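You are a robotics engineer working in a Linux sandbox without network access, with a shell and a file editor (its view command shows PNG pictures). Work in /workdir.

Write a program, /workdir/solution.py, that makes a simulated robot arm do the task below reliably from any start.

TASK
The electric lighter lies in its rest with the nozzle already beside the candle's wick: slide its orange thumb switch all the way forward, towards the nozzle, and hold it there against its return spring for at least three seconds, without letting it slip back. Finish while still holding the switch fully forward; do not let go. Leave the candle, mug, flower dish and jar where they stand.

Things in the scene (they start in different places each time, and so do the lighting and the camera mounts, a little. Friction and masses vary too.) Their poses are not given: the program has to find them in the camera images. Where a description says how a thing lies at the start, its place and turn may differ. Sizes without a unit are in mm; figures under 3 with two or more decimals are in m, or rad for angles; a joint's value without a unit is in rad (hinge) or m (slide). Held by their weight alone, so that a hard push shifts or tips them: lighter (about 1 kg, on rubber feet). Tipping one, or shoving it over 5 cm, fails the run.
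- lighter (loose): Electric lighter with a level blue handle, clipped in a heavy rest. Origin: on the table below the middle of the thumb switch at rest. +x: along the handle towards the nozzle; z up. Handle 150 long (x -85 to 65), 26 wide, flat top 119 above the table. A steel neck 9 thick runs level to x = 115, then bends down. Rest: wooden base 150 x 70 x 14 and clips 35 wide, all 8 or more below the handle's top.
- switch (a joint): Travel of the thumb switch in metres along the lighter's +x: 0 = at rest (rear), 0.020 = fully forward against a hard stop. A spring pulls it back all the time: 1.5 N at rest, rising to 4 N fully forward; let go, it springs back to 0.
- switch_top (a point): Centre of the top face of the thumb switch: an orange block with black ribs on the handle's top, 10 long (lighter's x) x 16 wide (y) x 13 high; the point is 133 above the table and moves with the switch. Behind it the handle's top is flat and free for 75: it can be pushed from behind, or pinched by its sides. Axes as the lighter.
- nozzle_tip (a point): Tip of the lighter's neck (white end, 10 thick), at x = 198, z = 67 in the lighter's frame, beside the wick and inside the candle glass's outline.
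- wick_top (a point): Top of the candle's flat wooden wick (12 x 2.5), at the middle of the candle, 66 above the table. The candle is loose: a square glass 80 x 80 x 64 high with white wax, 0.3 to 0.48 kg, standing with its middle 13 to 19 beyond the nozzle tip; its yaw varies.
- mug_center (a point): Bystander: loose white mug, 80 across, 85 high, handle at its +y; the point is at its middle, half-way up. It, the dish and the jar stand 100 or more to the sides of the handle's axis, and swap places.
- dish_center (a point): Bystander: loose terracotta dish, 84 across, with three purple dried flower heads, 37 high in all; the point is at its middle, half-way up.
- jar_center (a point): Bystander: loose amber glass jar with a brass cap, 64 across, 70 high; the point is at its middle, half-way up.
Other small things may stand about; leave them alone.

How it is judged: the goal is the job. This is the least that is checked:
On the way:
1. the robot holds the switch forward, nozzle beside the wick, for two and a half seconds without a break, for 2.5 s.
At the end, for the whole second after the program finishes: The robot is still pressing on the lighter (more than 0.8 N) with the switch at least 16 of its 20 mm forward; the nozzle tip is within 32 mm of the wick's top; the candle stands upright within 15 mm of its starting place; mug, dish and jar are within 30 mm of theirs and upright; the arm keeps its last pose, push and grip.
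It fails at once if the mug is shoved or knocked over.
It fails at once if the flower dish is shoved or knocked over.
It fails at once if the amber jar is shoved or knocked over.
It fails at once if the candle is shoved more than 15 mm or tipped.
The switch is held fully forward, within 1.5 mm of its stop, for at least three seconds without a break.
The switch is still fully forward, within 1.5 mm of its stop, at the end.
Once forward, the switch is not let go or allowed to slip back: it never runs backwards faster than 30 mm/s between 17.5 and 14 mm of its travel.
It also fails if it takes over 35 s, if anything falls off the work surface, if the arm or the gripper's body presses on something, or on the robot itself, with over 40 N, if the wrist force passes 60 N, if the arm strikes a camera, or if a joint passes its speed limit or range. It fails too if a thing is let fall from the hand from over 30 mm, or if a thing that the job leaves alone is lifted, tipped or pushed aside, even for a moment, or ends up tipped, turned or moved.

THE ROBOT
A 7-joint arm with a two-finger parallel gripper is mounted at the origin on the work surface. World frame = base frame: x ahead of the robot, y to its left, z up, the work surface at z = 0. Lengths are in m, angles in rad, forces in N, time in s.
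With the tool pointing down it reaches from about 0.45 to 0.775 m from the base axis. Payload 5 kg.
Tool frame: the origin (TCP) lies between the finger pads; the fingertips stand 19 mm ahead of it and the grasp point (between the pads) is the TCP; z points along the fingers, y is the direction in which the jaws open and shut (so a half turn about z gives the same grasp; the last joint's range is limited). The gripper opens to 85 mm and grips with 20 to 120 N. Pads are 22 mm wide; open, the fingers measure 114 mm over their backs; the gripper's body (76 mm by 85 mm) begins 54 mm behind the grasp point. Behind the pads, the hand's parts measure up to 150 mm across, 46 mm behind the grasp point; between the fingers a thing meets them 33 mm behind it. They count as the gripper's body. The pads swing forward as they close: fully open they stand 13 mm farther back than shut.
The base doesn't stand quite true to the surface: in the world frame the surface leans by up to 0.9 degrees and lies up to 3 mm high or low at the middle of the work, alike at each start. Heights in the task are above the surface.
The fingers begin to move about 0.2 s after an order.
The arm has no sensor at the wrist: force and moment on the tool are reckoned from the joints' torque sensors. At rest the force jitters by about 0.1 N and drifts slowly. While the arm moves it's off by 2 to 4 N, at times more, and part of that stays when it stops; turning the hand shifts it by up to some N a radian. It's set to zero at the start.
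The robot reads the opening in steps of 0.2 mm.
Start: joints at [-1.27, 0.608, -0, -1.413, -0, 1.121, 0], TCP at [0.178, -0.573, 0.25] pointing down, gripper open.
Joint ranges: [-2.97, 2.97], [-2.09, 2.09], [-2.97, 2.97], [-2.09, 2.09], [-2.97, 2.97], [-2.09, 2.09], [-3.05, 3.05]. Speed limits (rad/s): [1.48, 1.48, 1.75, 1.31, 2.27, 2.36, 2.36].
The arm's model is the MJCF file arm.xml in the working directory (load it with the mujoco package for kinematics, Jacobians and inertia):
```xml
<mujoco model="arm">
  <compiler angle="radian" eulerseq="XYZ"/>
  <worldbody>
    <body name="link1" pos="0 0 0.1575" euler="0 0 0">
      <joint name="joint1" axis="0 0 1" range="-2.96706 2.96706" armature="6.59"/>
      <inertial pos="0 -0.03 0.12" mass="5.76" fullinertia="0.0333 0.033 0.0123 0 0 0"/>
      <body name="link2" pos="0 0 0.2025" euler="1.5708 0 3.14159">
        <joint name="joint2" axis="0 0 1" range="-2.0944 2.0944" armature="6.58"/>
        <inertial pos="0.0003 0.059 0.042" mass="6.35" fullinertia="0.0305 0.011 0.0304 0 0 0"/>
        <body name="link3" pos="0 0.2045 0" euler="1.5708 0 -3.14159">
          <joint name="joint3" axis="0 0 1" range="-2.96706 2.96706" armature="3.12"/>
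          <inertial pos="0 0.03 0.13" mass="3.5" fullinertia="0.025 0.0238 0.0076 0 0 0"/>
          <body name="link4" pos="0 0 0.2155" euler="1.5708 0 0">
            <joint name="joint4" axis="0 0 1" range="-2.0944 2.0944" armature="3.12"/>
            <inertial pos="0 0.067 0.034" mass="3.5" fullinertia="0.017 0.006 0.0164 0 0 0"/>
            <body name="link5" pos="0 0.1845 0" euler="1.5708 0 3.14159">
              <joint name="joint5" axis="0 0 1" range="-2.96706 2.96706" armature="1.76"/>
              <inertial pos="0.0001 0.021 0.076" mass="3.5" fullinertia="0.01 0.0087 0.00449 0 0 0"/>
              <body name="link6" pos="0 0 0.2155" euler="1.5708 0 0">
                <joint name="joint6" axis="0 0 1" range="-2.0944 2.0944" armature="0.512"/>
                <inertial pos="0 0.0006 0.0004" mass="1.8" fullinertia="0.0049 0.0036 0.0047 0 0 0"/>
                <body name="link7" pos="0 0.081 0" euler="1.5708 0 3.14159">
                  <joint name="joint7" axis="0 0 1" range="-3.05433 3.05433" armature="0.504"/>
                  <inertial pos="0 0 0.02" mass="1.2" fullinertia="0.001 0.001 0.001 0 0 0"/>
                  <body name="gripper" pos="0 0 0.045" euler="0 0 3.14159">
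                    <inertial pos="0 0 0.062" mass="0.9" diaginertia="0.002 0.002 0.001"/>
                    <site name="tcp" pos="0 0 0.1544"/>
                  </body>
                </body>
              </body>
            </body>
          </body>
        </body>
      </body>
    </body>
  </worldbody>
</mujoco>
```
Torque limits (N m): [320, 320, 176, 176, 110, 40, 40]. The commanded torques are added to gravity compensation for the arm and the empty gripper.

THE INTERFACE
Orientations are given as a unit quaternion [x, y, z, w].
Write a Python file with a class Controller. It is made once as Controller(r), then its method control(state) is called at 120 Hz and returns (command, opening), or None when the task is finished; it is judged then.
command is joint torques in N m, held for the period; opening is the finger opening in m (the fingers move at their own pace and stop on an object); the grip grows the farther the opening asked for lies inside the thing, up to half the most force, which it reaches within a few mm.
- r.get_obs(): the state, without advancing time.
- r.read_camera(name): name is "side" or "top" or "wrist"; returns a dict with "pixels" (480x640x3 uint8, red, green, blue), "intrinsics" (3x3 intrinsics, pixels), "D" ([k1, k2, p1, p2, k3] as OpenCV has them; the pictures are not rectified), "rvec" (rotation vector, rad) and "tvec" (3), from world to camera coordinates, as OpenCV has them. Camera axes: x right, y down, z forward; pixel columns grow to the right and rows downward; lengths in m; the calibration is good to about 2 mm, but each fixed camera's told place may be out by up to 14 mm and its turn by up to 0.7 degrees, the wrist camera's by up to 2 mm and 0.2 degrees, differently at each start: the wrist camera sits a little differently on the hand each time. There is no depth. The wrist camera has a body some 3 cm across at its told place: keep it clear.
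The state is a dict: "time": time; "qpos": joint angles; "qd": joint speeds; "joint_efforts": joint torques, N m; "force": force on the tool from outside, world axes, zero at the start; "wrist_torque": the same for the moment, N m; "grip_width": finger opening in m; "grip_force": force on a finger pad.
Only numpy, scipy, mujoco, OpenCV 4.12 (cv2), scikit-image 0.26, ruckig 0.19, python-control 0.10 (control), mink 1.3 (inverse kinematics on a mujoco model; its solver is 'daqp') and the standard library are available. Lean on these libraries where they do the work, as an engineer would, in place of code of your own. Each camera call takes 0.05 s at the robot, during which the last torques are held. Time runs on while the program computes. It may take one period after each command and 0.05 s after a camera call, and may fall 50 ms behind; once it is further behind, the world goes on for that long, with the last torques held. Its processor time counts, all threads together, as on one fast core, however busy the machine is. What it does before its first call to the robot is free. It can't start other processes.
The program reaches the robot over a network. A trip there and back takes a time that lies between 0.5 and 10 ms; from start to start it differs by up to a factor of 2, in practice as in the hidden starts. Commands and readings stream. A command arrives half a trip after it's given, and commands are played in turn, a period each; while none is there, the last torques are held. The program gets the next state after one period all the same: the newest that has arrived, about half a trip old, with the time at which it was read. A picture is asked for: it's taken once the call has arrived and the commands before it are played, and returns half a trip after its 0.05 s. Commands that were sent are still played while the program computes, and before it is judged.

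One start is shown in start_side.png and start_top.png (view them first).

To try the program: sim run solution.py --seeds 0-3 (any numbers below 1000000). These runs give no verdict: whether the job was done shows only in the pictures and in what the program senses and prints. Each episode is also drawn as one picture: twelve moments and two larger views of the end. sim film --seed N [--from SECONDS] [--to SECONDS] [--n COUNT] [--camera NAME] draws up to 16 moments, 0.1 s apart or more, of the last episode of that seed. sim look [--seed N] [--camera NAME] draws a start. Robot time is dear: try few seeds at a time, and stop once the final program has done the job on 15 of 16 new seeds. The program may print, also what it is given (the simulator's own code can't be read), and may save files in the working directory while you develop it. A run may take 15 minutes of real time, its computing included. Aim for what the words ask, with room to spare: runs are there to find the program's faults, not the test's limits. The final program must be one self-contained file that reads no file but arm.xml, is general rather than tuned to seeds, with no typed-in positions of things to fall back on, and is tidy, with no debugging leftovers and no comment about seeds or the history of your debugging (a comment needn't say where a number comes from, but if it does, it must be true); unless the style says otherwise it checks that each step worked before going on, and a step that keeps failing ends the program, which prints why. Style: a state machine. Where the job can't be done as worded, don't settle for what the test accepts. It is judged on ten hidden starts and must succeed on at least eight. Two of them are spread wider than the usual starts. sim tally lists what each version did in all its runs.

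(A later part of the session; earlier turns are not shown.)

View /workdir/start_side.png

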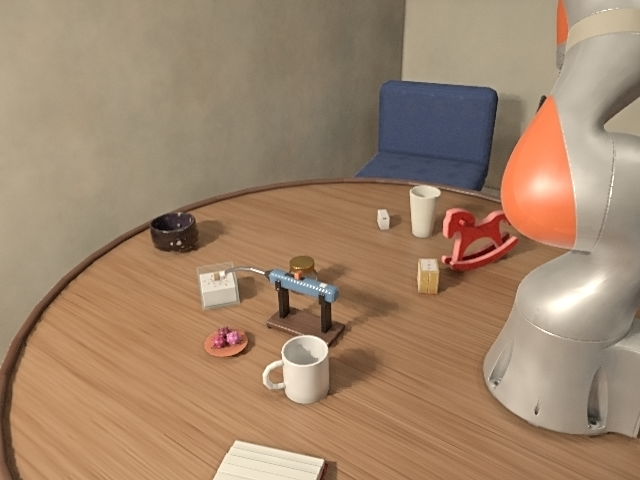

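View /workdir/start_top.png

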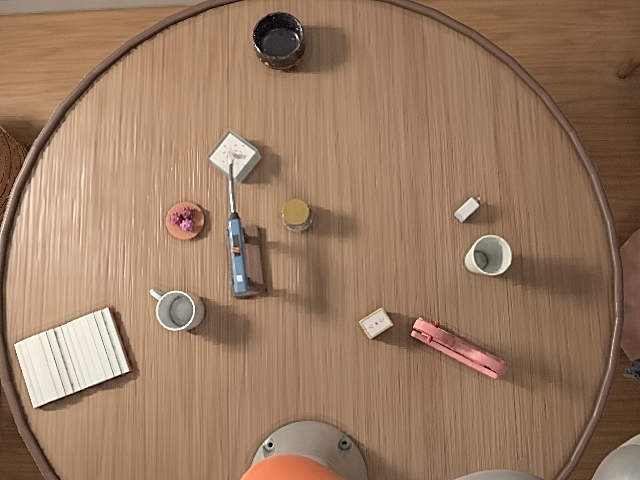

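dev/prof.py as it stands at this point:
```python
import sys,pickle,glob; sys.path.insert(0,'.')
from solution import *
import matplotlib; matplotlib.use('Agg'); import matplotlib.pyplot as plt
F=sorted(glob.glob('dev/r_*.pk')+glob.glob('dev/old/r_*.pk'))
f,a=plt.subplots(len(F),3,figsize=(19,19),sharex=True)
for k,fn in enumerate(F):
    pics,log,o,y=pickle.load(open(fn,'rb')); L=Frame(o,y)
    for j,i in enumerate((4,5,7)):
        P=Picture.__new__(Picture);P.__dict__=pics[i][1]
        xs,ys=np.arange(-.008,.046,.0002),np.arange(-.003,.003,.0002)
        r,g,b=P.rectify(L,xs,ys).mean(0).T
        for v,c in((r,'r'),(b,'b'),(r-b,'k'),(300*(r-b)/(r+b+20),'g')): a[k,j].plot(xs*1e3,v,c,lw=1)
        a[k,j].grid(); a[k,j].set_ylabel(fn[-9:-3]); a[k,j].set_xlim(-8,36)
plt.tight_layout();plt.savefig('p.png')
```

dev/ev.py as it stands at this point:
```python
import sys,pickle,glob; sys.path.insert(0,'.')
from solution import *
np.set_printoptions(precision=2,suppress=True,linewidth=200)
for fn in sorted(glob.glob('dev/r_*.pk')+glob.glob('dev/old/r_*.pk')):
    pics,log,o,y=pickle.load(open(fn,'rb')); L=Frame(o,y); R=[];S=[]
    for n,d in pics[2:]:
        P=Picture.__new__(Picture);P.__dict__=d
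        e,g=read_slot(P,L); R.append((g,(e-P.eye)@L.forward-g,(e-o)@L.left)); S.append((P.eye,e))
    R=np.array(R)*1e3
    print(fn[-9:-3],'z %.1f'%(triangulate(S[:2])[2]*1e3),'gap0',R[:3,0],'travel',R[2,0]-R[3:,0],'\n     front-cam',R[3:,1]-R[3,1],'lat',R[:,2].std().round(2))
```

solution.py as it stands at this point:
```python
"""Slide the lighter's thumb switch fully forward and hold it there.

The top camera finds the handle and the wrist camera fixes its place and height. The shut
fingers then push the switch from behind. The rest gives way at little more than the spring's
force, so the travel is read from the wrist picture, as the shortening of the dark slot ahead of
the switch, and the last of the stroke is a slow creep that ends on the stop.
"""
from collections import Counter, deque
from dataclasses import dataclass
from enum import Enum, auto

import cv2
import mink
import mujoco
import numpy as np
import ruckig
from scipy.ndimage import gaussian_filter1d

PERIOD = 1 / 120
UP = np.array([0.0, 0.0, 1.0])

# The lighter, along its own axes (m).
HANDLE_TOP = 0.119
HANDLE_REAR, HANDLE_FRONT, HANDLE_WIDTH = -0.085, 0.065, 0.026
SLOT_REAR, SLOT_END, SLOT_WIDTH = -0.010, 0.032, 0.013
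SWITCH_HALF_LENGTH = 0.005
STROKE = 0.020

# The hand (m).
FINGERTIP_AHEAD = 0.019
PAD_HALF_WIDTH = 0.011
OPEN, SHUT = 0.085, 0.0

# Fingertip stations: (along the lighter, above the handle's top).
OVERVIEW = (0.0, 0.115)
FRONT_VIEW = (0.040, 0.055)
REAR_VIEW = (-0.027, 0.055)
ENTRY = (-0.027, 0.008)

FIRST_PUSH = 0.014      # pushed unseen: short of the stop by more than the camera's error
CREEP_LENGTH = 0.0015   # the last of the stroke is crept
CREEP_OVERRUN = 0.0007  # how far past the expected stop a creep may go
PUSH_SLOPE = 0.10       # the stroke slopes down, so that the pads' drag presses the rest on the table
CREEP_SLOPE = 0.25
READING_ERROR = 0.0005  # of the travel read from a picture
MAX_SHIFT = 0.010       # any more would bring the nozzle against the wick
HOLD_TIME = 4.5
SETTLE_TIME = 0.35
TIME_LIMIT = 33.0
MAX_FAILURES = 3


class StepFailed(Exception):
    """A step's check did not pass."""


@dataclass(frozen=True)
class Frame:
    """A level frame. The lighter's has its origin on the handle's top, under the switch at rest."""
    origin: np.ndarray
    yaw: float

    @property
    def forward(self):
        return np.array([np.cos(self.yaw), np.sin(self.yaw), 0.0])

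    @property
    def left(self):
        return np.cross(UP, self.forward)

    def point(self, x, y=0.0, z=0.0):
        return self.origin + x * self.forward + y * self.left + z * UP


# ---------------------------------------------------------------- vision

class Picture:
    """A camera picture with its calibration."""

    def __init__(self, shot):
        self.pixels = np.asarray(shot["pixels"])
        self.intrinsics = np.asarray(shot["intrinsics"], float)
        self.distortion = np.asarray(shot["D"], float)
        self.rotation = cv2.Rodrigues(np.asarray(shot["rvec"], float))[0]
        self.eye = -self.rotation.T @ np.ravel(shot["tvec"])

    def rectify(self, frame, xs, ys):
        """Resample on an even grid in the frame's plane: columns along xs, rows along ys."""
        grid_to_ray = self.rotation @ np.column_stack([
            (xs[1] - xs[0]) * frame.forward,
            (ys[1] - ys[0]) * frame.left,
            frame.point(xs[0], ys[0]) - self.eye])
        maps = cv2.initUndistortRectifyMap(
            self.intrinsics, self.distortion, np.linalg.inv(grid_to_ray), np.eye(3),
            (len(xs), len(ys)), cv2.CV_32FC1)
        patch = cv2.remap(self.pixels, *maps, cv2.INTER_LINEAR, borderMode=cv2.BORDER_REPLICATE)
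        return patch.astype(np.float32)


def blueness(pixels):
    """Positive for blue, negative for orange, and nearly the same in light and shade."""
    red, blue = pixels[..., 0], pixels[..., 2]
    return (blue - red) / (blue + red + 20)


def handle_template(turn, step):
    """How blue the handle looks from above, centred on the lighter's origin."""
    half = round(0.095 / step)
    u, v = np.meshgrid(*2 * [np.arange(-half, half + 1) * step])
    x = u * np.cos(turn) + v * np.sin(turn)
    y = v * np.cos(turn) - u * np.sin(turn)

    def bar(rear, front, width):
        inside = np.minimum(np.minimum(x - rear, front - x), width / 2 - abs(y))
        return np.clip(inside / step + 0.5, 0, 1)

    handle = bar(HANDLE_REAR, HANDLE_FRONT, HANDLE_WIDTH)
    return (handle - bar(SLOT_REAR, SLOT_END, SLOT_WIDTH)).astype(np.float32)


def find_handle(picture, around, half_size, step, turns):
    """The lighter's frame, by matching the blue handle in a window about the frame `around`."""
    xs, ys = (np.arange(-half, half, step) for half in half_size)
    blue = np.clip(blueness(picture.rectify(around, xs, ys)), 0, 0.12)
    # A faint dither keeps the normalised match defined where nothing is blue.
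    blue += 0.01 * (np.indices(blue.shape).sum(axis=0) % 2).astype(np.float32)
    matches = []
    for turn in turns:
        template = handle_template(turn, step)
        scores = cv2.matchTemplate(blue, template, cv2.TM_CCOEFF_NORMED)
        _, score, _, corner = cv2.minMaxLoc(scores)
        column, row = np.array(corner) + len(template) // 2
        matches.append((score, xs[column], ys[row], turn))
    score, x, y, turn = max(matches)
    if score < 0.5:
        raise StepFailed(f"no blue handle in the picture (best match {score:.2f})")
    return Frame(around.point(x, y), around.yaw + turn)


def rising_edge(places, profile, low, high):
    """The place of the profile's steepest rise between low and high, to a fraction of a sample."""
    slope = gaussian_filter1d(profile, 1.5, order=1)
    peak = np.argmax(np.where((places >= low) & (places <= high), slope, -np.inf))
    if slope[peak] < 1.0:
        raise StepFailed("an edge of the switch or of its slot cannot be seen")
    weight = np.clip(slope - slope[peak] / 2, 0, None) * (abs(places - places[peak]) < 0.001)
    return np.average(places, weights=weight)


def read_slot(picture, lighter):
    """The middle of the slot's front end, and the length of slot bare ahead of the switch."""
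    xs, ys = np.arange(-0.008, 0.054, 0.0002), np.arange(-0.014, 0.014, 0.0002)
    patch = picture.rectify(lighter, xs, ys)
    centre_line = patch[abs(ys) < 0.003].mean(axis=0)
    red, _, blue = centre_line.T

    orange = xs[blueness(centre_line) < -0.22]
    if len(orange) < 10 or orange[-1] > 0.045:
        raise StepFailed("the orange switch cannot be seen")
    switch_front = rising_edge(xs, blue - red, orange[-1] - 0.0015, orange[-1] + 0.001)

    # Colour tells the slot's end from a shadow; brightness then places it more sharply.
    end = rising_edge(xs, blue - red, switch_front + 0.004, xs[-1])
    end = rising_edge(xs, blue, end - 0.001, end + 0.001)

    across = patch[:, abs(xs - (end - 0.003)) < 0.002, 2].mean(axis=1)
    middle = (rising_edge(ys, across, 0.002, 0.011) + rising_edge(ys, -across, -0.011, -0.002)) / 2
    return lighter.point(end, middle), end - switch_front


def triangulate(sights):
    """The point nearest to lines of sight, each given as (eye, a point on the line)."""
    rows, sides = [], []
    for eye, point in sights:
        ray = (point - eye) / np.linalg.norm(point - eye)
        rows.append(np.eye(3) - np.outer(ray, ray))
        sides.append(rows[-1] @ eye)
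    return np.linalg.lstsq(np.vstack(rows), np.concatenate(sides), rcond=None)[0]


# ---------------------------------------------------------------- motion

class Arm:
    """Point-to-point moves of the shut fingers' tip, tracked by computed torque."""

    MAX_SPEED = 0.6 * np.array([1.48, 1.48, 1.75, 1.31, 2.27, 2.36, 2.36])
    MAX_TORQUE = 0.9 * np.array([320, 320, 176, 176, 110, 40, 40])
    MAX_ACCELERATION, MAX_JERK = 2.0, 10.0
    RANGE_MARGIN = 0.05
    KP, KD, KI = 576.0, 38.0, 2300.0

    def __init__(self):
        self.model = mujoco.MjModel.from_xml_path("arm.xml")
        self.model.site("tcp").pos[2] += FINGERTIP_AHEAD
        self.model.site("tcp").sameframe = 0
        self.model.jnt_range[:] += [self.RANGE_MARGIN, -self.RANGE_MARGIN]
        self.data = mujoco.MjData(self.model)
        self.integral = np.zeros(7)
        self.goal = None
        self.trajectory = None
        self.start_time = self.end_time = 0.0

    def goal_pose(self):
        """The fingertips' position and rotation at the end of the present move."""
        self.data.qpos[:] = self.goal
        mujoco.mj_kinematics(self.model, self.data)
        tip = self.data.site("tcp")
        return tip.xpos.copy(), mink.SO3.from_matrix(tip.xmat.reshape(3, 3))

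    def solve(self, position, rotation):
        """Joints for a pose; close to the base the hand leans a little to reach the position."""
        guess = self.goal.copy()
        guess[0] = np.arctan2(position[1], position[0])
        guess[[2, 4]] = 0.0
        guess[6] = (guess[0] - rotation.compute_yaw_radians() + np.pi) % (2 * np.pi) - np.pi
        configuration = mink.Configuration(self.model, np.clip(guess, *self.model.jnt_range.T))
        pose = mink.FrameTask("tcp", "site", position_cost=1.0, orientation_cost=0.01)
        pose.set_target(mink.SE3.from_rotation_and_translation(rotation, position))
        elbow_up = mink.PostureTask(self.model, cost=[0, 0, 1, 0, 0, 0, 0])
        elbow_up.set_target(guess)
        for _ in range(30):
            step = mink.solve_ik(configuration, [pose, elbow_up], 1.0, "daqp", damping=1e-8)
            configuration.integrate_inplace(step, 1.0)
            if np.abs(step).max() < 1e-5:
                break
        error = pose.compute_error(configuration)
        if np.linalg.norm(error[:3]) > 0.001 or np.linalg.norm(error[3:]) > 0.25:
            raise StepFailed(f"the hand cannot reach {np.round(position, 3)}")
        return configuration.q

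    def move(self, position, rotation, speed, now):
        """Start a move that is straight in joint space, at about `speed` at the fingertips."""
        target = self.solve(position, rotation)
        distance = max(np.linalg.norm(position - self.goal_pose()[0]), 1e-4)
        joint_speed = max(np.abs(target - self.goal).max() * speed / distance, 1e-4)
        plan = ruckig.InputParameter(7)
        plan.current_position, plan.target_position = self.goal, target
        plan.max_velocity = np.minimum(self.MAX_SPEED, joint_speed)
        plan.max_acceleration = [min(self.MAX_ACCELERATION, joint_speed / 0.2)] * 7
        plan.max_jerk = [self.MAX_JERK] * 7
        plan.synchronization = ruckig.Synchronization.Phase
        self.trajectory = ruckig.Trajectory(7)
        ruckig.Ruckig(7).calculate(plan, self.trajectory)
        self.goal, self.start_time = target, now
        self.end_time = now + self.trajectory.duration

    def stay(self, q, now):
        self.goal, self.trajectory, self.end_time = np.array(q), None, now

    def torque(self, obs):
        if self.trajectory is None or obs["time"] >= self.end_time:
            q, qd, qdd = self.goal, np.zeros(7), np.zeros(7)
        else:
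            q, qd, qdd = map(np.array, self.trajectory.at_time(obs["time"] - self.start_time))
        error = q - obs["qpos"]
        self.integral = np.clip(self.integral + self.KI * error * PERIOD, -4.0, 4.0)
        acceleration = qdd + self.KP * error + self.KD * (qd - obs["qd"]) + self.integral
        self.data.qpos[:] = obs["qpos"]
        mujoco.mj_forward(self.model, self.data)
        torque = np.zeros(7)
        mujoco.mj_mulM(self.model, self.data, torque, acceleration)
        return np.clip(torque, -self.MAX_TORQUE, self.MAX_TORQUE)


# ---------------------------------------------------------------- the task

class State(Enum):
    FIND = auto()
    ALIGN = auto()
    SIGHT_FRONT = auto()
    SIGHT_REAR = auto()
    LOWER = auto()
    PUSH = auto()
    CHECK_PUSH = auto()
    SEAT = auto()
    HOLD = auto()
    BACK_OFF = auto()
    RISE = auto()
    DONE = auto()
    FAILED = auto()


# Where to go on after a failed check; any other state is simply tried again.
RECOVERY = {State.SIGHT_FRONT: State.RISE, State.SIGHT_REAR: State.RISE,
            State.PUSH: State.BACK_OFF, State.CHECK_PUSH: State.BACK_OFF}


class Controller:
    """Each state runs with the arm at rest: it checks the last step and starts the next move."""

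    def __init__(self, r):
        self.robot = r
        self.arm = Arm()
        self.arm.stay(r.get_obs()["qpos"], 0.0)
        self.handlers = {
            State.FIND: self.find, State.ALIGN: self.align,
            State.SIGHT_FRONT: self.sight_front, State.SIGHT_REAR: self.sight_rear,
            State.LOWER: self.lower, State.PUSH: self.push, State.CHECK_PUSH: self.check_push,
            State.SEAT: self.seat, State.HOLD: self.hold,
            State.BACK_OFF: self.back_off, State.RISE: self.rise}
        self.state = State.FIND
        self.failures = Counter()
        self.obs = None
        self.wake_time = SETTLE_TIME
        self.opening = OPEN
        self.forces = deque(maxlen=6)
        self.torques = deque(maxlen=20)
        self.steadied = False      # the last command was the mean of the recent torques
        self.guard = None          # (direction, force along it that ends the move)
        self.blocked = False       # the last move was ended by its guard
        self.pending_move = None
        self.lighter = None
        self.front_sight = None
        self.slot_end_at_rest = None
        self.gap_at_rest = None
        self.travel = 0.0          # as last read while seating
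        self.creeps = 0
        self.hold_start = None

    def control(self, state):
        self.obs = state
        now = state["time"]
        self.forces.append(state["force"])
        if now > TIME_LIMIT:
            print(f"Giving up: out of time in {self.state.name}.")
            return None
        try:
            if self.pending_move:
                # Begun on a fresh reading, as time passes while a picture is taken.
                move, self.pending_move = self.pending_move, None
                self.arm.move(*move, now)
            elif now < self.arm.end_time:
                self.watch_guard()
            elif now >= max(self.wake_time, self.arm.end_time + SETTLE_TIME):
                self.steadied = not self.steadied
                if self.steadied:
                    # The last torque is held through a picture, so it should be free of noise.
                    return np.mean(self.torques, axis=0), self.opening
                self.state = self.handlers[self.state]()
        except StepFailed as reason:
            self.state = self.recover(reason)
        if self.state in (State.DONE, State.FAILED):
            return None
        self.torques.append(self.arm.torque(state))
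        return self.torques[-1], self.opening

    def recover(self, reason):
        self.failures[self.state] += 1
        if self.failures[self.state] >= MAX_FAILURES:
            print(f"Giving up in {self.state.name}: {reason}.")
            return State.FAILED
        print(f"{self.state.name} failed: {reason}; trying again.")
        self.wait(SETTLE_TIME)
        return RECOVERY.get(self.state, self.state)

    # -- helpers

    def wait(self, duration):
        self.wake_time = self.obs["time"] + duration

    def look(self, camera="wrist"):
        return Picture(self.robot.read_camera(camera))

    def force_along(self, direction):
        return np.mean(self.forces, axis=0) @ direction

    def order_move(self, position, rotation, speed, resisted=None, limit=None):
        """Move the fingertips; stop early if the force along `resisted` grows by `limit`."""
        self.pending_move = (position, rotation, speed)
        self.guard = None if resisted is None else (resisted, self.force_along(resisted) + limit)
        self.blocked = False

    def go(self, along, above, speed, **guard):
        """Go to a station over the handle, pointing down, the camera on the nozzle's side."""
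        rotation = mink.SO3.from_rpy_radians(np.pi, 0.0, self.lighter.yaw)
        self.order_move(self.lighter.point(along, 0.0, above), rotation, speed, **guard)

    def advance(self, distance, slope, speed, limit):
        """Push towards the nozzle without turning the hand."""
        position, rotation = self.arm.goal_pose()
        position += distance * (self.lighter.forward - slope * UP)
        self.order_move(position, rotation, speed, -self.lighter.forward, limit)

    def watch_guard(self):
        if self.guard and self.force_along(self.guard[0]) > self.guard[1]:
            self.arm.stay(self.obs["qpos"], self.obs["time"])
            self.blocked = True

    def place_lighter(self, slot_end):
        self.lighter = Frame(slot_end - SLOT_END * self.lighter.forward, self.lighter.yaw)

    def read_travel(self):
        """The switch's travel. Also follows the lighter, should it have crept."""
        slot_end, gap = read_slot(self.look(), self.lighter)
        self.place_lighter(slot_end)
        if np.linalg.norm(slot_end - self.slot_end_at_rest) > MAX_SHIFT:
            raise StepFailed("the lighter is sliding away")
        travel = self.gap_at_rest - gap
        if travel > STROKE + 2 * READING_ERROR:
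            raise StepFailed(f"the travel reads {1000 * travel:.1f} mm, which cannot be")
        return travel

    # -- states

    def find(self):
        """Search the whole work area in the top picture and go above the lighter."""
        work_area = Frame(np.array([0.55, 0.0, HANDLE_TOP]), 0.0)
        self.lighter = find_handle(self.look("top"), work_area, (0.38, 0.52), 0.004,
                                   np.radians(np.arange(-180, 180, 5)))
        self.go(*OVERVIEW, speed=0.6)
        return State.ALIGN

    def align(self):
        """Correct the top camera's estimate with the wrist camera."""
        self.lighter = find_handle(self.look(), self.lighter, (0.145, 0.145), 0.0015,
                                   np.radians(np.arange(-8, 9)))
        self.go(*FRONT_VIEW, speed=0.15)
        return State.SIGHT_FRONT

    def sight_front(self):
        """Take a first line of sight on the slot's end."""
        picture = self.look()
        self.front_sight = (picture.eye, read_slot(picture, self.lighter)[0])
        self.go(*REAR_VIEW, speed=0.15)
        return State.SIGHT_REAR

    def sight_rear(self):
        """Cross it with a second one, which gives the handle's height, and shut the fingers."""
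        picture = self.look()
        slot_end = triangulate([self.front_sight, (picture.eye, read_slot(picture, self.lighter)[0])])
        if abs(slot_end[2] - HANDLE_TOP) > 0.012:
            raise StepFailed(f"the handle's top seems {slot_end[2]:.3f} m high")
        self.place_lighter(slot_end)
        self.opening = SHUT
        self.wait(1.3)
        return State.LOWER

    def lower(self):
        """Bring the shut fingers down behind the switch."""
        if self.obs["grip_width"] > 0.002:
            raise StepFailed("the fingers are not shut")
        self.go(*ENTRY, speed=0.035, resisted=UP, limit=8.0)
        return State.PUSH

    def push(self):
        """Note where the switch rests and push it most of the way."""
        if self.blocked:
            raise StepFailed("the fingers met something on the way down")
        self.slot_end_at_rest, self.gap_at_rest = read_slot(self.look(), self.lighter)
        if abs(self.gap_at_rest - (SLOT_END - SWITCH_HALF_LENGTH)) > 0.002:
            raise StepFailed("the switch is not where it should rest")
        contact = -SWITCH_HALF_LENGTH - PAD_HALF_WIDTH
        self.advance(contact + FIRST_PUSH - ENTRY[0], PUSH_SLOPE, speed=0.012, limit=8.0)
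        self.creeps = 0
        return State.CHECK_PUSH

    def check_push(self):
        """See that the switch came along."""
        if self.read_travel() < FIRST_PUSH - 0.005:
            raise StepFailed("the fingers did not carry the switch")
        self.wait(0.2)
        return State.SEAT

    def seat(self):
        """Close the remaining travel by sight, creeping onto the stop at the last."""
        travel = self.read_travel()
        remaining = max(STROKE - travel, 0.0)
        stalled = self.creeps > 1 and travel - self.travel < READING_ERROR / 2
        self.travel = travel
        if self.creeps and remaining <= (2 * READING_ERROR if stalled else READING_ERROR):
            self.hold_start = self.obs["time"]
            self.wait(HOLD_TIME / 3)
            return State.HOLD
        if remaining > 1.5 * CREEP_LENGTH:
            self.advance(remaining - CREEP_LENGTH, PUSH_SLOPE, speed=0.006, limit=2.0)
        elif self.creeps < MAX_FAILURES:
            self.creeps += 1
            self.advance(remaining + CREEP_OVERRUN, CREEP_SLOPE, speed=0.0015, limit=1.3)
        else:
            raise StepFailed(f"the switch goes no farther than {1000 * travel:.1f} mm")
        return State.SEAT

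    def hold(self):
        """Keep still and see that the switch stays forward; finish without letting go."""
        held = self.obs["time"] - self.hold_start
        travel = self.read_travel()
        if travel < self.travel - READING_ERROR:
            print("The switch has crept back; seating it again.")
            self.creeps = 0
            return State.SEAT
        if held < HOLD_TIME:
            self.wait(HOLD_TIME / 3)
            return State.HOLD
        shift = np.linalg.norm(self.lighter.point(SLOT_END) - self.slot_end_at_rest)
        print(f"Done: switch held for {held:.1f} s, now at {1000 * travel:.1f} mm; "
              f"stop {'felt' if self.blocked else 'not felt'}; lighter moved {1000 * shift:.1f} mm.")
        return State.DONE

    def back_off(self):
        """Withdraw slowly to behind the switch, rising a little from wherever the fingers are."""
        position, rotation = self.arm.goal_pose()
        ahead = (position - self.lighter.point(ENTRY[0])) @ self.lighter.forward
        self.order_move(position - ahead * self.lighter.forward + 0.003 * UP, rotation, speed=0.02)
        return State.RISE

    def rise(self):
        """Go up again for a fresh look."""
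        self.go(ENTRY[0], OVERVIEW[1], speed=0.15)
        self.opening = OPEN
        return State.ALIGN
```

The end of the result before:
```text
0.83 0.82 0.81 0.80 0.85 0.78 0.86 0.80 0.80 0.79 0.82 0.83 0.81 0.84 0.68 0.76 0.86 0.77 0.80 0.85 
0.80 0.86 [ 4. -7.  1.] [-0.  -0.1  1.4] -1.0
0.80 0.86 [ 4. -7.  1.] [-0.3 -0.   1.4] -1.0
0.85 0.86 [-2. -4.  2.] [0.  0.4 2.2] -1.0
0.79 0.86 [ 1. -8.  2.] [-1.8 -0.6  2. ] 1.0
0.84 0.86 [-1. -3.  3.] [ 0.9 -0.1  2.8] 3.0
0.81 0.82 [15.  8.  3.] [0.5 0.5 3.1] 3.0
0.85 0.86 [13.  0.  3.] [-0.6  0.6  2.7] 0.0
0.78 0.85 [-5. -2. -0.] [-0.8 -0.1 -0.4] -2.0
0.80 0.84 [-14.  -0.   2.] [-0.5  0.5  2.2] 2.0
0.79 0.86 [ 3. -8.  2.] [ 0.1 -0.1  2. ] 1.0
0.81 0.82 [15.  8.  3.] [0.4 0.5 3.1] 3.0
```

```bash
cd /workdir; sim run solution.py --seeds 106-115 | grep -v drawn; python - <<'E'
import cv2,glob,numpy as np
F=sorted(glob.glob('pics/film_*_1[01][0-9].png'),key=lambda f:f[-7:]); print(len(F))
T=[]
for f in F:
    i=cv2.imread(f); T.append(np.hstack([cv2.resize(i[860:1010,220:320],None,fx=2,fy=2),cv2.resize(i[675:,700:1120],(280,300))]))
cv2.imwrite('m.png',np.vstack([np.hstack(T[k:k+4]) for k in range(0,16,4)]))
E
sim tally
```

View /workdir/m.png

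```text
seed 106: ran (26.78 s)
  peaks (forces smoothed over 0.04 s; joint_speed as a share of its limit): {'wrist_N': 2.56, 'joint_speed': 0.6}
  printed:
    PUSH failed: the switch is not where it should rest; trying again.
    PUSH failed: the switch is not where it should rest; trying again.
    Giving up in PUSH: the switch is not where it should rest.
seed 107: ran (20.65 s)
  peaks (forces smoothed over 0.04 s; joint_speed as a share of its limit): {'wrist_N': 7.78, 'joint_speed': 0.6}
  printed:
    Done: switch held for 4.5 s, now at 19.7 mm; stop felt; lighter moved 0.1 mm.
seed 108: ran (27.22 s)
  peaks (forces smoothed over 0.04 s; joint_speed as a share of its limit): {'wrist_N': 2.55, 'joint_speed': 0.6}
  printed:
    PUSH failed: the switch is not where it should rest; trying again.
    PUSH failed: the switch is not where it should rest; trying again.
    Giving up in PUSH: the switch is not where it should rest.
seed 109: ran (20.92 s)
  peaks (forces smoothed over 0.04 s; joint_speed as a share of its limit): {'wrist_N': 7.79, 'joint_speed': 0.6}
  printed:
    Done: switch held for 4.5 s, now at 19.8 mm; stop felt; lighter moved 0.0 mm.
seed 110: ran (21.12 s)
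  peaks (forces smoothed over 0.04 s; joint_speed as a share of its limit): {'wrist_N': 7.65, 'joint_speed': 0.6}
  printed:
    Done: switch held for 4.5 s, now at 19.8 mm; stop felt; lighter moved 0.1 mm.
seed 111: ran (20.71 s)
  peaks (forces smoothed over 0.04 s; joint_speed as a share of its limit): {'wrist_N': 8.76, 'joint_speed': 0.6}
  printed:
    Done: switch held for 4.5 s, now at 19.7 mm; stop felt; lighter moved 0.4 mm.
seed 112: ran (20.73 s)
  peaks (forces smoothed over 0.04 s; joint_speed as a share of its limit): {'wrist_N': 7.35, 'joint_speed': 0.6}
  printed:
    Done: switch held for 4.5 s, now at 20.0 mm; stop felt; lighter moved 0.0 mm.
seed 113: ran (20.26 s)
  peaks (forces smoothed over 0.04 s; joint_speed as a share of its limit): {'wrist_N': 8.2, 'joint_speed': 0.6}
  printed:
    Done: switch held for 4.5 s, now at 19.8 mm; stop felt; lighter moved 0.0 mm.
seed 114: ran (20.58 s)
  peaks (forces smoothed over 0.04 s; joint_speed as a share of its limit): {'wrist_N': 8.04, 'joint_speed': 0.6}
  printed:
    Done: switch held for 4.5 s, now at 19.8 mm; stop felt; lighter moved 0.2 mm.
seed 115: ran (20.89 s)
  peaks (forces smoothed over 0.04 s; joint_speed as a share of its limit): {'wrist_N': 7.73, 'joint_speed': 0.6}
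  printed:
    Done: switch held for 4.5 s, now at 19.8 mm; stop felt; lighter moved 0.1 mm.
10 run
16
version 1, dev/p0.py: 1 runs, on seeds 1; peak wrist force 0 N, highest fall 0 mm, largest shift of a thing to be left alone 0 mm
version 2, dev/p1.py: 1 runs, on seeds 1; peak wrist force 12 N, highest fall 0 mm, largest shift of a thing to be left alone 0 mm
version 3, dev/w.py: 3 runs, on seeds 2-4; peak wrist force 8 N, highest fall 0 mm, largest shift of a thing to be left alone 0 mm
version 4, dev/w.py: 3 runs, on seeds 3-5; peak wrist force 8 N, highest fall 0 mm, largest shift of a thing to be left alone 0 mm
version 5, dev/w.py: 4 runs, on seeds 6-9; peak wrist force 13 N, highest fall 0 mm, largest shift of a thing to be left alone 0 mm
version 6, dev/w.py: 2 runs, on seeds 8-9; peak wrist force 8 N, highest fall 0 mm, largest shift of a thing to be left alone 0 mm
version 7, dev/w2.py: 1 runs, on seeds 10; peak wrist force 60 N, highest fall 0 mm, largest shift of a thing to be left alone 0 mm
version 8, dev/w2.py: 1 runs, on seeds 10; peak wrist force 8 N, highest fall 0 mm, largest shift of a thing to be left alone 0 mm
version 9, solution.py as it stands: 16 runs, on seeds 100-115; peak wrist force 9 N, highest fall 0 mm, largest shift of a thing to be left alone 0 mm
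```

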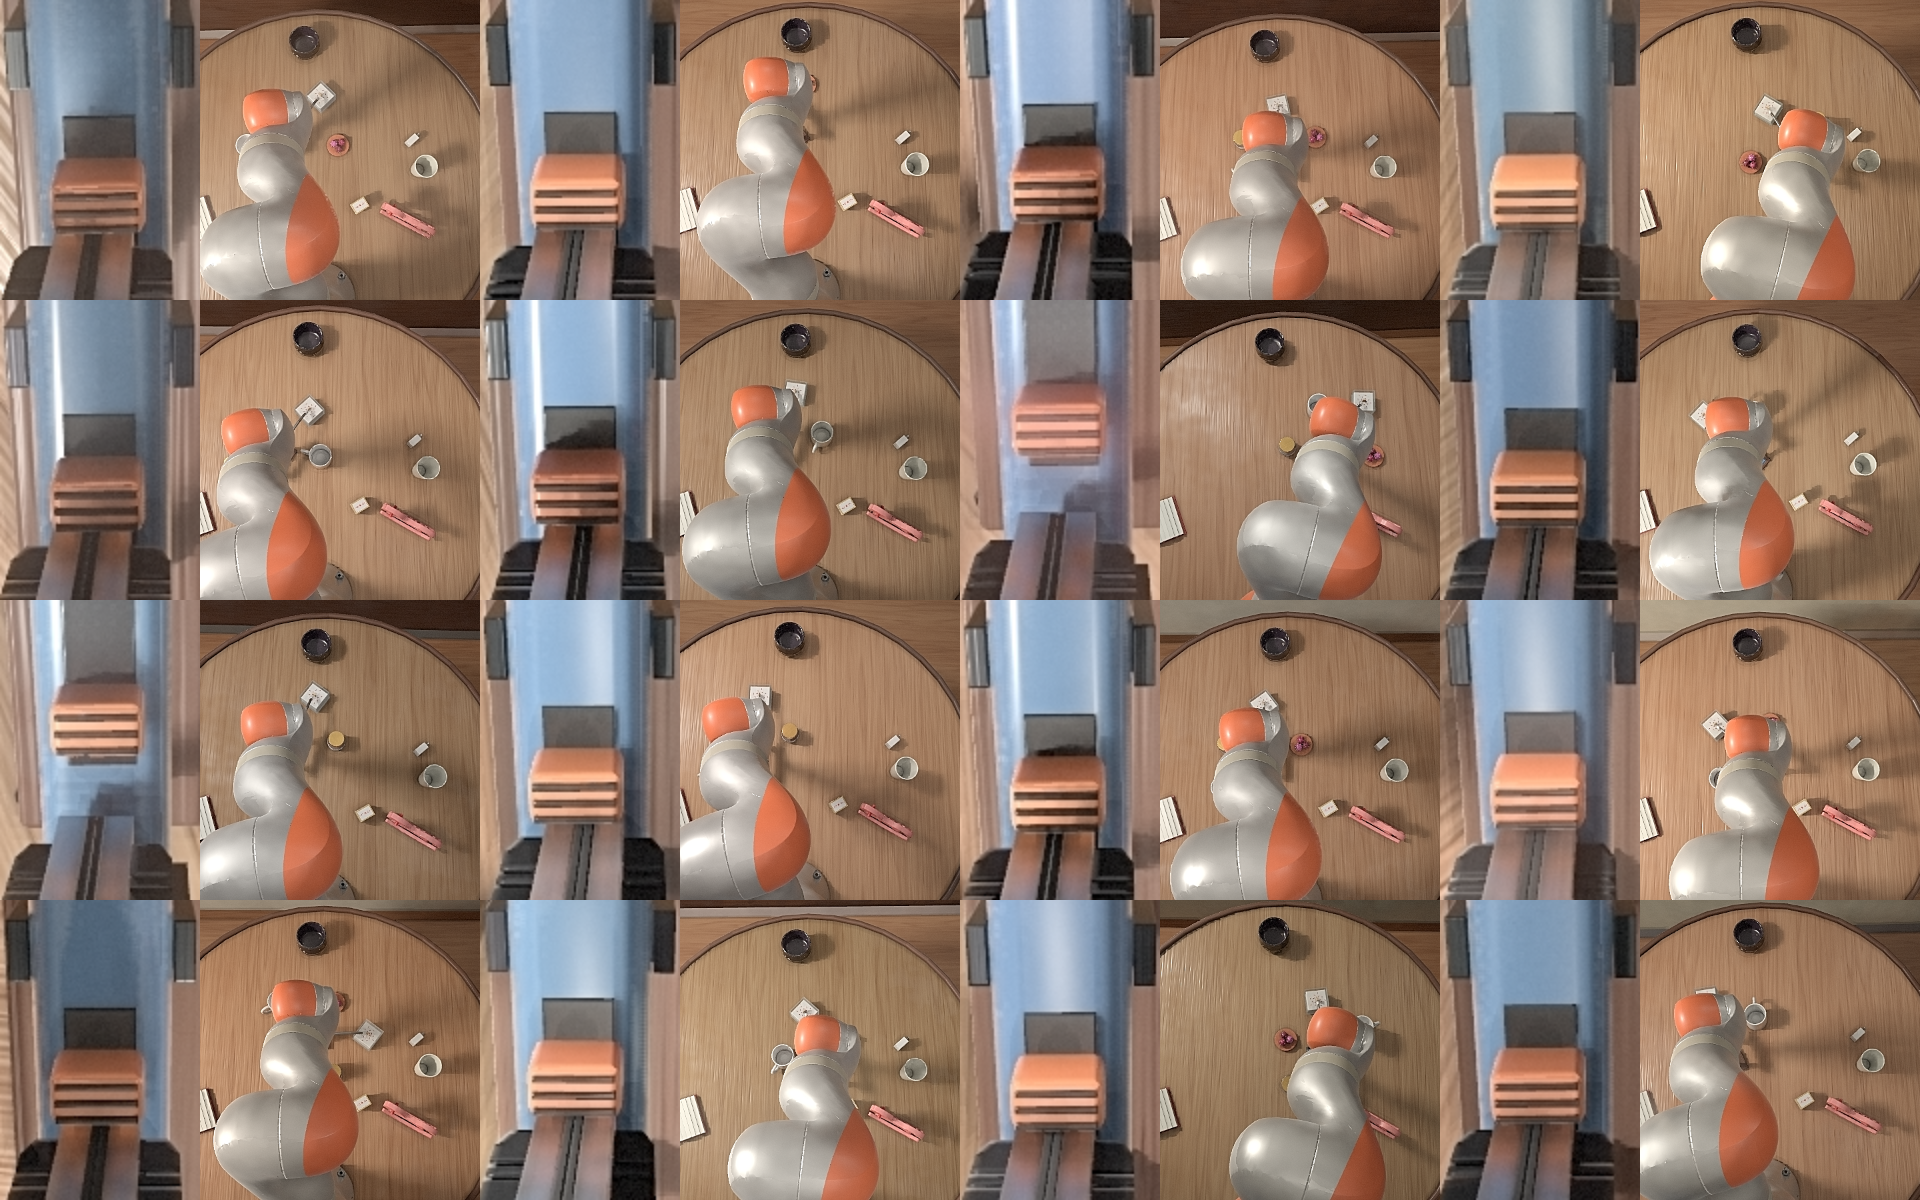

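```bash
cd /workdir; mv dev/r_* dev/old; (cat solution.py dev/wrap.py; echo "MAX_FAILURES=1") > dev/w.py; sim run dev/w.py --seeds 106 | grep -v drawn;  sim run dev/w.py --seeds 108| grep -v drawn; sed -e "s/+glob.glob('dev\/old\/r_\*.pk')//; s/(4,5,7)/(2,3,4)/; s/figsize=(19,19)/figsize=(19,9)/" dev/prof.py > dev/prof2.py; python dev/prof2.py; python - <<'E'
import pickle,glob,cv2,numpy as np
cv2.imwrite('m.png',np.vstack([np.hstack([p['pixels'][:,120:520,::-1] for _,p in pickle.load(open(f,'rb'))[0][1:5]]) for f in sorted(glob.glob('dev/r_*'))]))
E
```

View /workdir/p.png

View /workdir/m.png

```text
seed 106: ran (9.78 s)
  peaks (forces smoothed over 0.04 s; joint_speed as a share of its limit): {'wrist_N': 2.56, 'joint_speed': 0.6}
  printed:
    Giving up in PUSH: the switch is not where it should rest.
    Frame(origin=array([ 0.52817716, -0.1723977 ,  0.11604109]), yaw=np.float64(-0.6632251157578452)) 0.03173038934856794
1 run
seed 108: ran (10.27 s)
  peaks (forces smoothed over 0.04 s; joint_speed as a share of its limit): {'wrist_N': 2.55, 'joint_speed': 0.6}
  printed:
    Giving up in PUSH: the switch is not where it should rest.
    Frame(origin=array([0.53699079, 0.10749085, 0.11732017]), yaw=np.float64(-0.296705972839036)) 0.031704817772578706
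1 run
```

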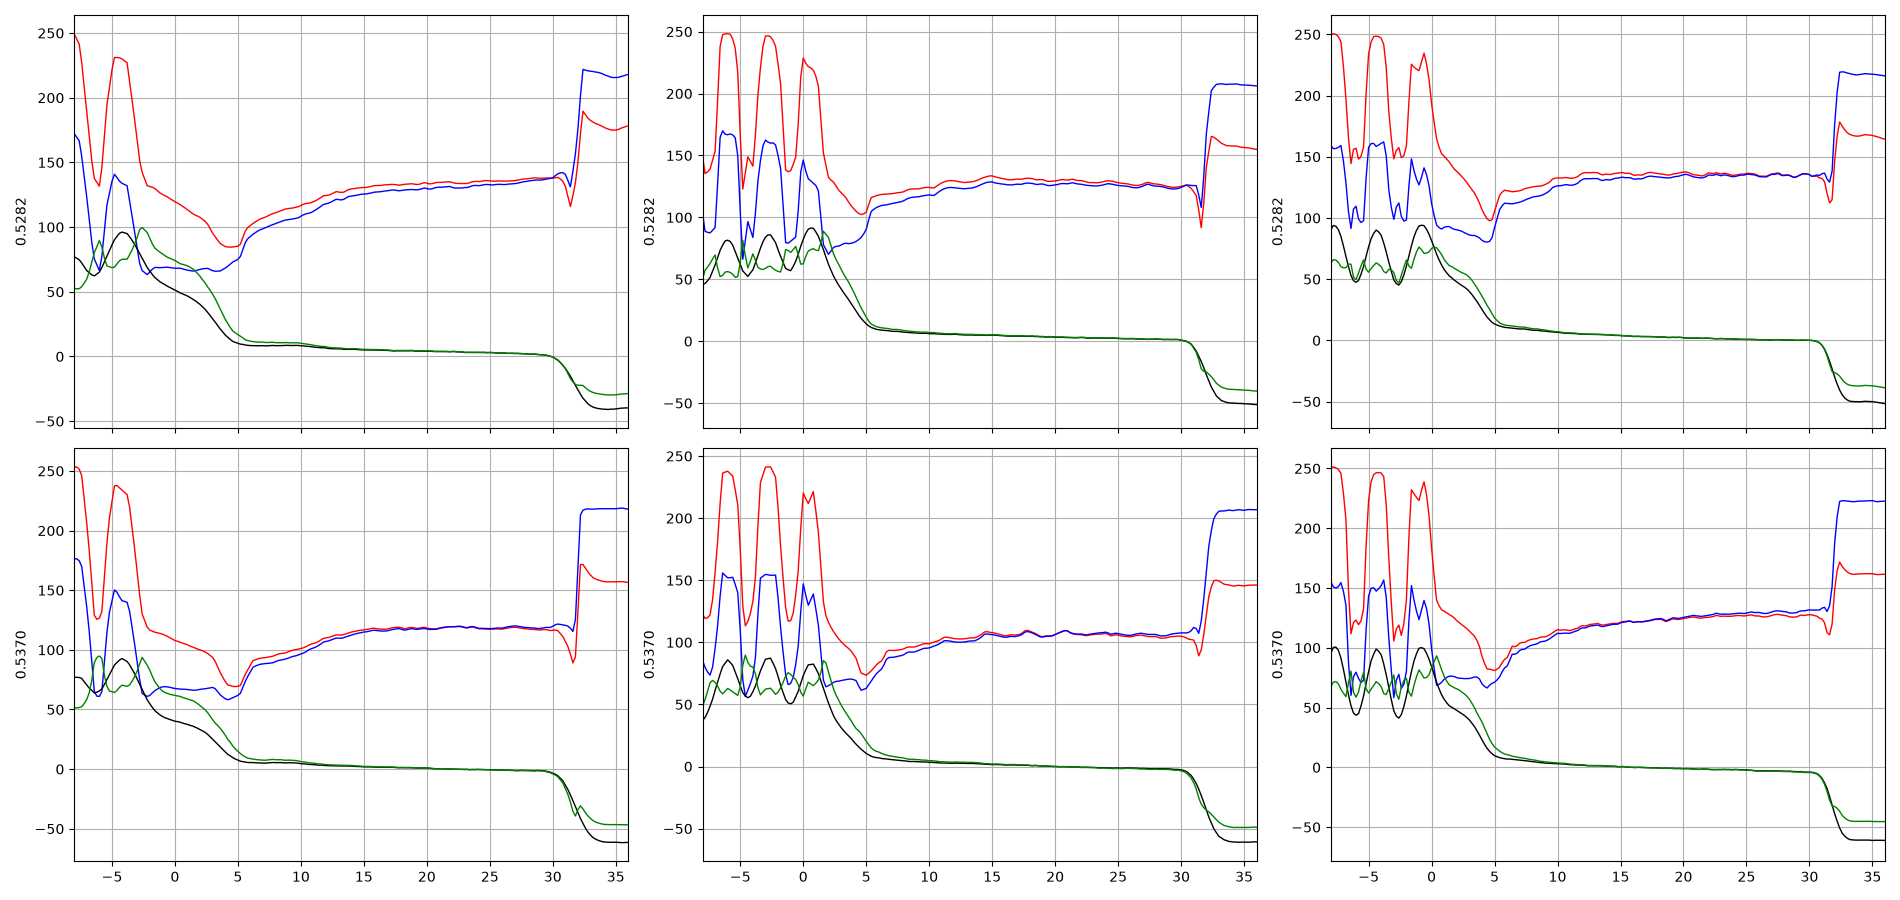

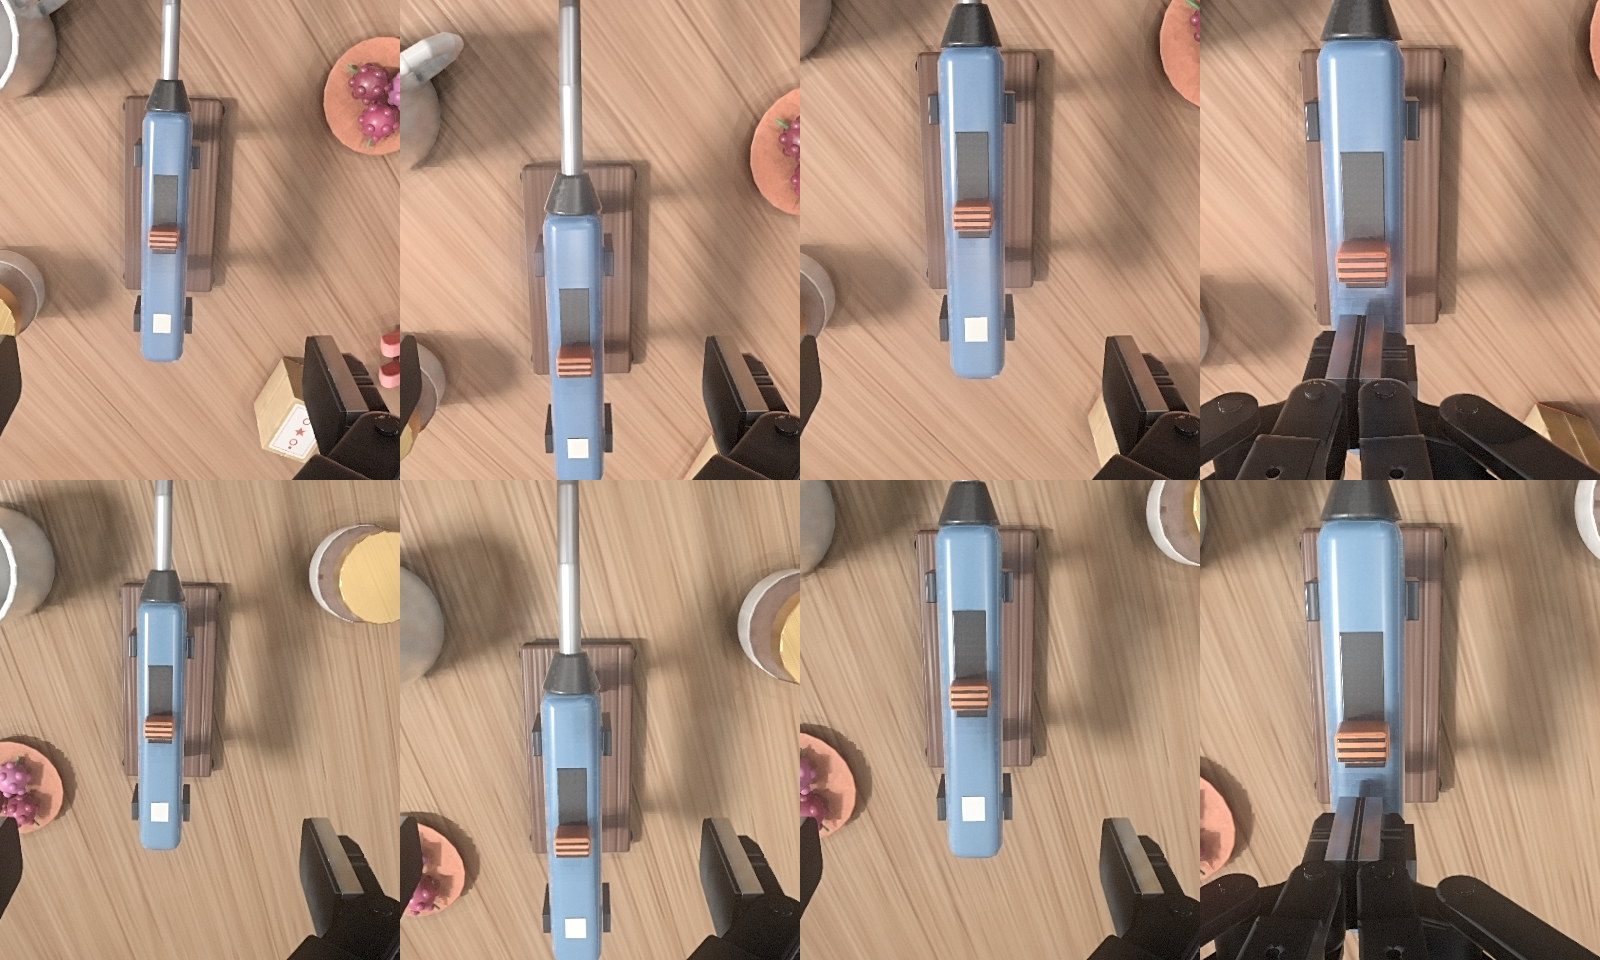

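```bash
cd /workdir; python - <<'E'
s=open('solution.py').read()
def rep(a,b):
    global s
    assert s.count(a)==1,a
    s=s.replace(a,b)
a=s.index("def read_slot"); b=s.index("def triangulate")
s=s[:a]+'''def find_slot_end(picture, lighter):
    """The middle of the front end of the switch's dark slot, on the plane of the handle's top."""
    xs, ys = np.arange(0.018, 0.054, 0.0002), np.arange(-0.014, 0.014, 0.0002)
    patch = picture.rectify(lighter, xs, ys)
    centre_line = patch[abs(ys) < 0.003].mean(axis=0)
    # Colour tells the slot's end from a shadow; brightness then places it more sharply.
    end = rising_edge(xs, 1000 * np.maximum(blueness(centre_line), -0.03), xs[0], xs[-1])
    end = rising_edge(xs, centre_line[:, 2], end - 0.0012, end + 0.0012)
    across = patch[:, abs(xs - (end - 0.003)) < 0.002, 2].mean(axis=1)
    middle = (rising_edge(ys, across, 0.002, 0.011) + rising_edge(ys, -across, -0.011, -0.002)) / 2
    return lighter.point(end, middle)


def find_front_rib(picture, lighter):
    """The foremost black rib on the switch's orange top."""
    switch_top = Frame(lighter.point(0.0, 0.0, SWITCH_HEIGHT), lighter.yaw)
    xs, ys = np.arange(-0.008, 0.045, 0.0002), np.arange(-0.003, 0.003, 0.0002)
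    red, _, blue = picture.rectify(switch_top, xs, ys).mean(axis=0).T
    orange = red - blue
    ribs, _ = find_peaks(-orange, prominence=max(0.15 * orange.max(), 8.0))
    ribs = [rib for rib in ribs if orange[rib:rib + 12].max() > 0.6 * orange.max()]
    if not ribs:
        raise StepFailed("the orange switch cannot be seen")
    rib = xs[ribs[-1]]
    rear, front = rising_edge(xs, -red, rib - 0.0015, rib), rising_edge(xs, red, rib, rib + 0.0015)
    return switch_top.point((rear + front) / 2)


def read_switch(picture, lighter):
    """The slot's end, and how far it lies ahead of the switch's front rib."""
    slot_end = find_slot_end(picture, lighter)
    return slot_end, (slot_end - find_front_rib(picture, lighter)) @ lighter.forward


'''+s[b:]
rep("from scipy.ndimage import gaussian_filter1d\n","from scipy.ndimage import gaussian_filter1d\nfrom scipy.signal import find_peaks\n")
rep("SWITCH_HALF_LENGTH = 0.005\n","SWITCH_HALF_LENGTH, SWITCH_HEIGHT, FRONT_RIB = 0.005, 0.014, 0.003\n")
s=s.replace("read_slot(picture, self.lighter)[0]","find_slot_end(picture, self.lighter)").replace("read_slot(self.look()","read_switch(self.look()")
rep("(SLOT_END - SWITCH_HALF_LENGTH)","(SLOT_END - FRONT_RIB)")
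rep("""as the shortening of the dark slot ahead of
the switch, and the last""","""as the closing of the switch's front rib on
the end of its slot, and the last""")
rep("""        slot_end = triangulate([self.front_sight, (picture.eye, find_slot_end(picture, self.lighter))])
""","""        rear_sight = (picture.eye, find_slot_end(picture, self.lighter))
        slot_end = triangulate([self.front_sight, rear_sight])
""")
open('solution.py','w').write(s)
E
cat > dev/ev.py <<'E'
import sys,pickle,glob; sys.path.insert(0,'.')
from solution import *
np.set_printoptions(precision=2,suppress=True,linewidth=200)
rng=np.random.default_rng(0)
def run(fn,f=lambda x:x):
    pics,log,o,y=pickle.load(open(fn,'rb')); L=Frame(o,y); R=[];S=[]
    for k,(n,d) in enumerate(pics[2:]):
        P=Picture.__new__(Picture);P.__dict__=dict(d); P.pixels=f(P.pixels)
        if k<2: S.append((P.eye,find_slot_end(P,L))); continue
        e,g=read_switch(P,L); R.append((g,(e-P.eye)@L.forward-g))
    return triangulate(S)[2]*1e3,np.array(R)*1e3
def tf(gain,off,noise,sat=1):
    def f(x):
        x=x.astype(float); m=x.mean(2,keepdims=True); x=m+(x-m)*sat
        return np.clip(x*gain+off+rng.normal(0,noise,x.shape),0,255).astype('u1')
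    return f
for fn in sorted(glob.glob('dev/r_*.pk')+glob.glob('dev/old/r_*.pk')):
    z,R=run(fn)
    print(fn[-9:-3],'z %.1f'%z,'gap0 %.2f'%R[0,0],'travel',R[0,0]-R[1:,0],'rib-cam',R[1:,1]-R[min(1,len(R)-1),1])
    out=[]
    for a in [(.5,0,3),(1.25,0,3),(.6,80,3),(1,0,3,.6),((1.1,1,.9),0,2),((.92,1,1.08),0,2)]:
        try: z2,R2=run(fn,tf(np.array(a[0]),*a[1:])); out.append('%.1f/%.2f'%(z2-z,abs(R2[:,0]-R[:,0]).max()))
        except StepFailed as e: out.append(str(e))
    print('      stress',out)
E
python dev/ev.py
```

```text
0.4297 z 117.6 gap0 29.04 travel [11.26 11.28 18.56 19.85 19.85 19.87 19.88 19.87] rib-cam [ 0.   -0.   -0.   -0.12 -0.12 -0.13 -0.13 -0.11]
      stress ['-0.0/0.02', '-0.0/0.07', '-0.0/0.01', '0.0/0.01', '0.0/0.02', '-0.0/0.00']
0.4300 z 117.6 gap0 29.06 travel [14.13 14.12 18.61 19.77 19.76 19.77 19.77] rib-cam [ 0.    0.03 -0.01 -0.14 -0.15 -0.15 -0.15]
      stress ['0.0/0.02', 'an edge of the switch or of its slot cannot be seen', '-0.0/0.01', '0.0/0.01', '-0.0/0.01', '0.0/0.01']
0.4444 z 116.8 gap0 29.06 travel [13.41 13.41 18.57 19.94 19.91 19.93 19.95] rib-cam [ 0.    0.01 -0.06 -0.15 -0.18 -0.18 -0.17]
      stress ['0.0/0.01', '0.0/0.01', '-0.0/0.01', '-0.0/0.01', '0.0/0.01', '-0.0/0.00']
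0.4467 z 117.1 gap0 29.21 travel [13.22 13.23 18.68 19.99 20.   20.02 20.01] rib-cam [ 0.    0.01 -0.07 -0.17 -0.17 -0.17 -0.17]
      stress ['-0.0/0.02', '-0.0/0.04', '-0.0/0.01', '0.0/0.01', '-0.0/0.01', '0.0/0.01']
0.4486 z 117.0 gap0 29.19 travel [13.18 13.23 20.04 20.17 20.41  7.12  7.06  7.06  7.07] rib-cam [ 0.    0.01 -0.18 -0.39 -0.68 -0.04 -0.05 -0.05 -0.05]
      stress ['0.0/0.01', '-0.1/0.04', '0.0/0.01', '-0.0/0.00', '-0.0/0.01', '-0.0/0.00']
0.4834 z 116.2 gap0 29.25 travel [14.89 14.86 18.73 19.99 20.03 20.04 20.05] rib-cam [ 0.   -0.02 -0.04 -0.16 -0.17 -0.17 -0.17]
      stress ['0.0/0.02', '-0.0/0.03', '-0.0/0.01', '-0.0/0.01', '0.0/0.03', '-0.0/0.01']
0.4914 z 115.9 gap0 29.33 travel [13.42 13.43 18.67 19.88 19.89 19.88 19.88] rib-cam [ 0.   -0.   -0.05 -0.08 -0.08 -0.08 -0.09]
      stress ['-0.1/0.01', 'an edge of the switch or of its slot cannot be seen', '0.1/0.02', '-0.0/0.02', '0.1/0.02', '0.0/0.00']
0.4915 z 115.9 gap0 29.30 travel [13.42 13.41 18.74 19.84 19.85 19.86 19.86] rib-cam [ 0.    0.   -0.06 -0.11 -0.11 -0.11 -0.11]
      stress ['0.1/0.01', 'an edge of the switch or of its slot cannot be seen', '0.0/0.01', '-0.0/0.02', '-0.0/0.03', '0.0/0.00']
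0.4931 z 116.3 gap0 29.24 travel [12.06 12.05 18.68 20.06 20.08 20.06 20.06 20.06] rib-cam [ 0.    0.   -0.02 -0.11 -0.07 -0.11 -0.11 -0.11]
      stress ['-0.0/0.01', '0.0/0.01', '0.1/0.01', '-0.0/0.02', '-0.0/0.00', '-0.0/0.00']
0.5385 z 119.4 gap0 29.25 travel [13.75 13.8  18.7  20.03 20.03 20.04 20.04] rib-cam [ 0.    0.04 -0.03 -0.21 -0.21 -0.2  -0.2 ]
      stress ['-0.0/0.03', '0.0/0.05', '0.0/0.01', '0.0/0.01', '0.0/0.01', '0.0/0.00']
0.6001 z 116.7 gap0 29.31 travel [14.12 14.09 18.65 20.19 20.18 20.2  20.19] rib-cam [ 0.   -0.01  0.04  0.01 -0.    0.01  0.  ]
      stress ['0.0/0.03', '0.0/0.03', '0.1/0.02', '0.0/0.01', '-0.0/0.01', '-0.0/0.01']
0.5282 z 116.1 gap0 29.23 travel [] rib-cam []
      stress ['0.0/0.01', '0.0/0.07', '-0.0/0.01', '0.0/0.01', '0.0/0.02', '-0.0/0.00']
0.5370 z 117.3 gap0 29.16 travel [] rib-cam []
      stress ['-0.0/0.01', 'an edge of the switch or of its slot cannot be seen', '0.0/0.01', '0.0/0.02', '0.0/0.01', '0.0/0.00']
```

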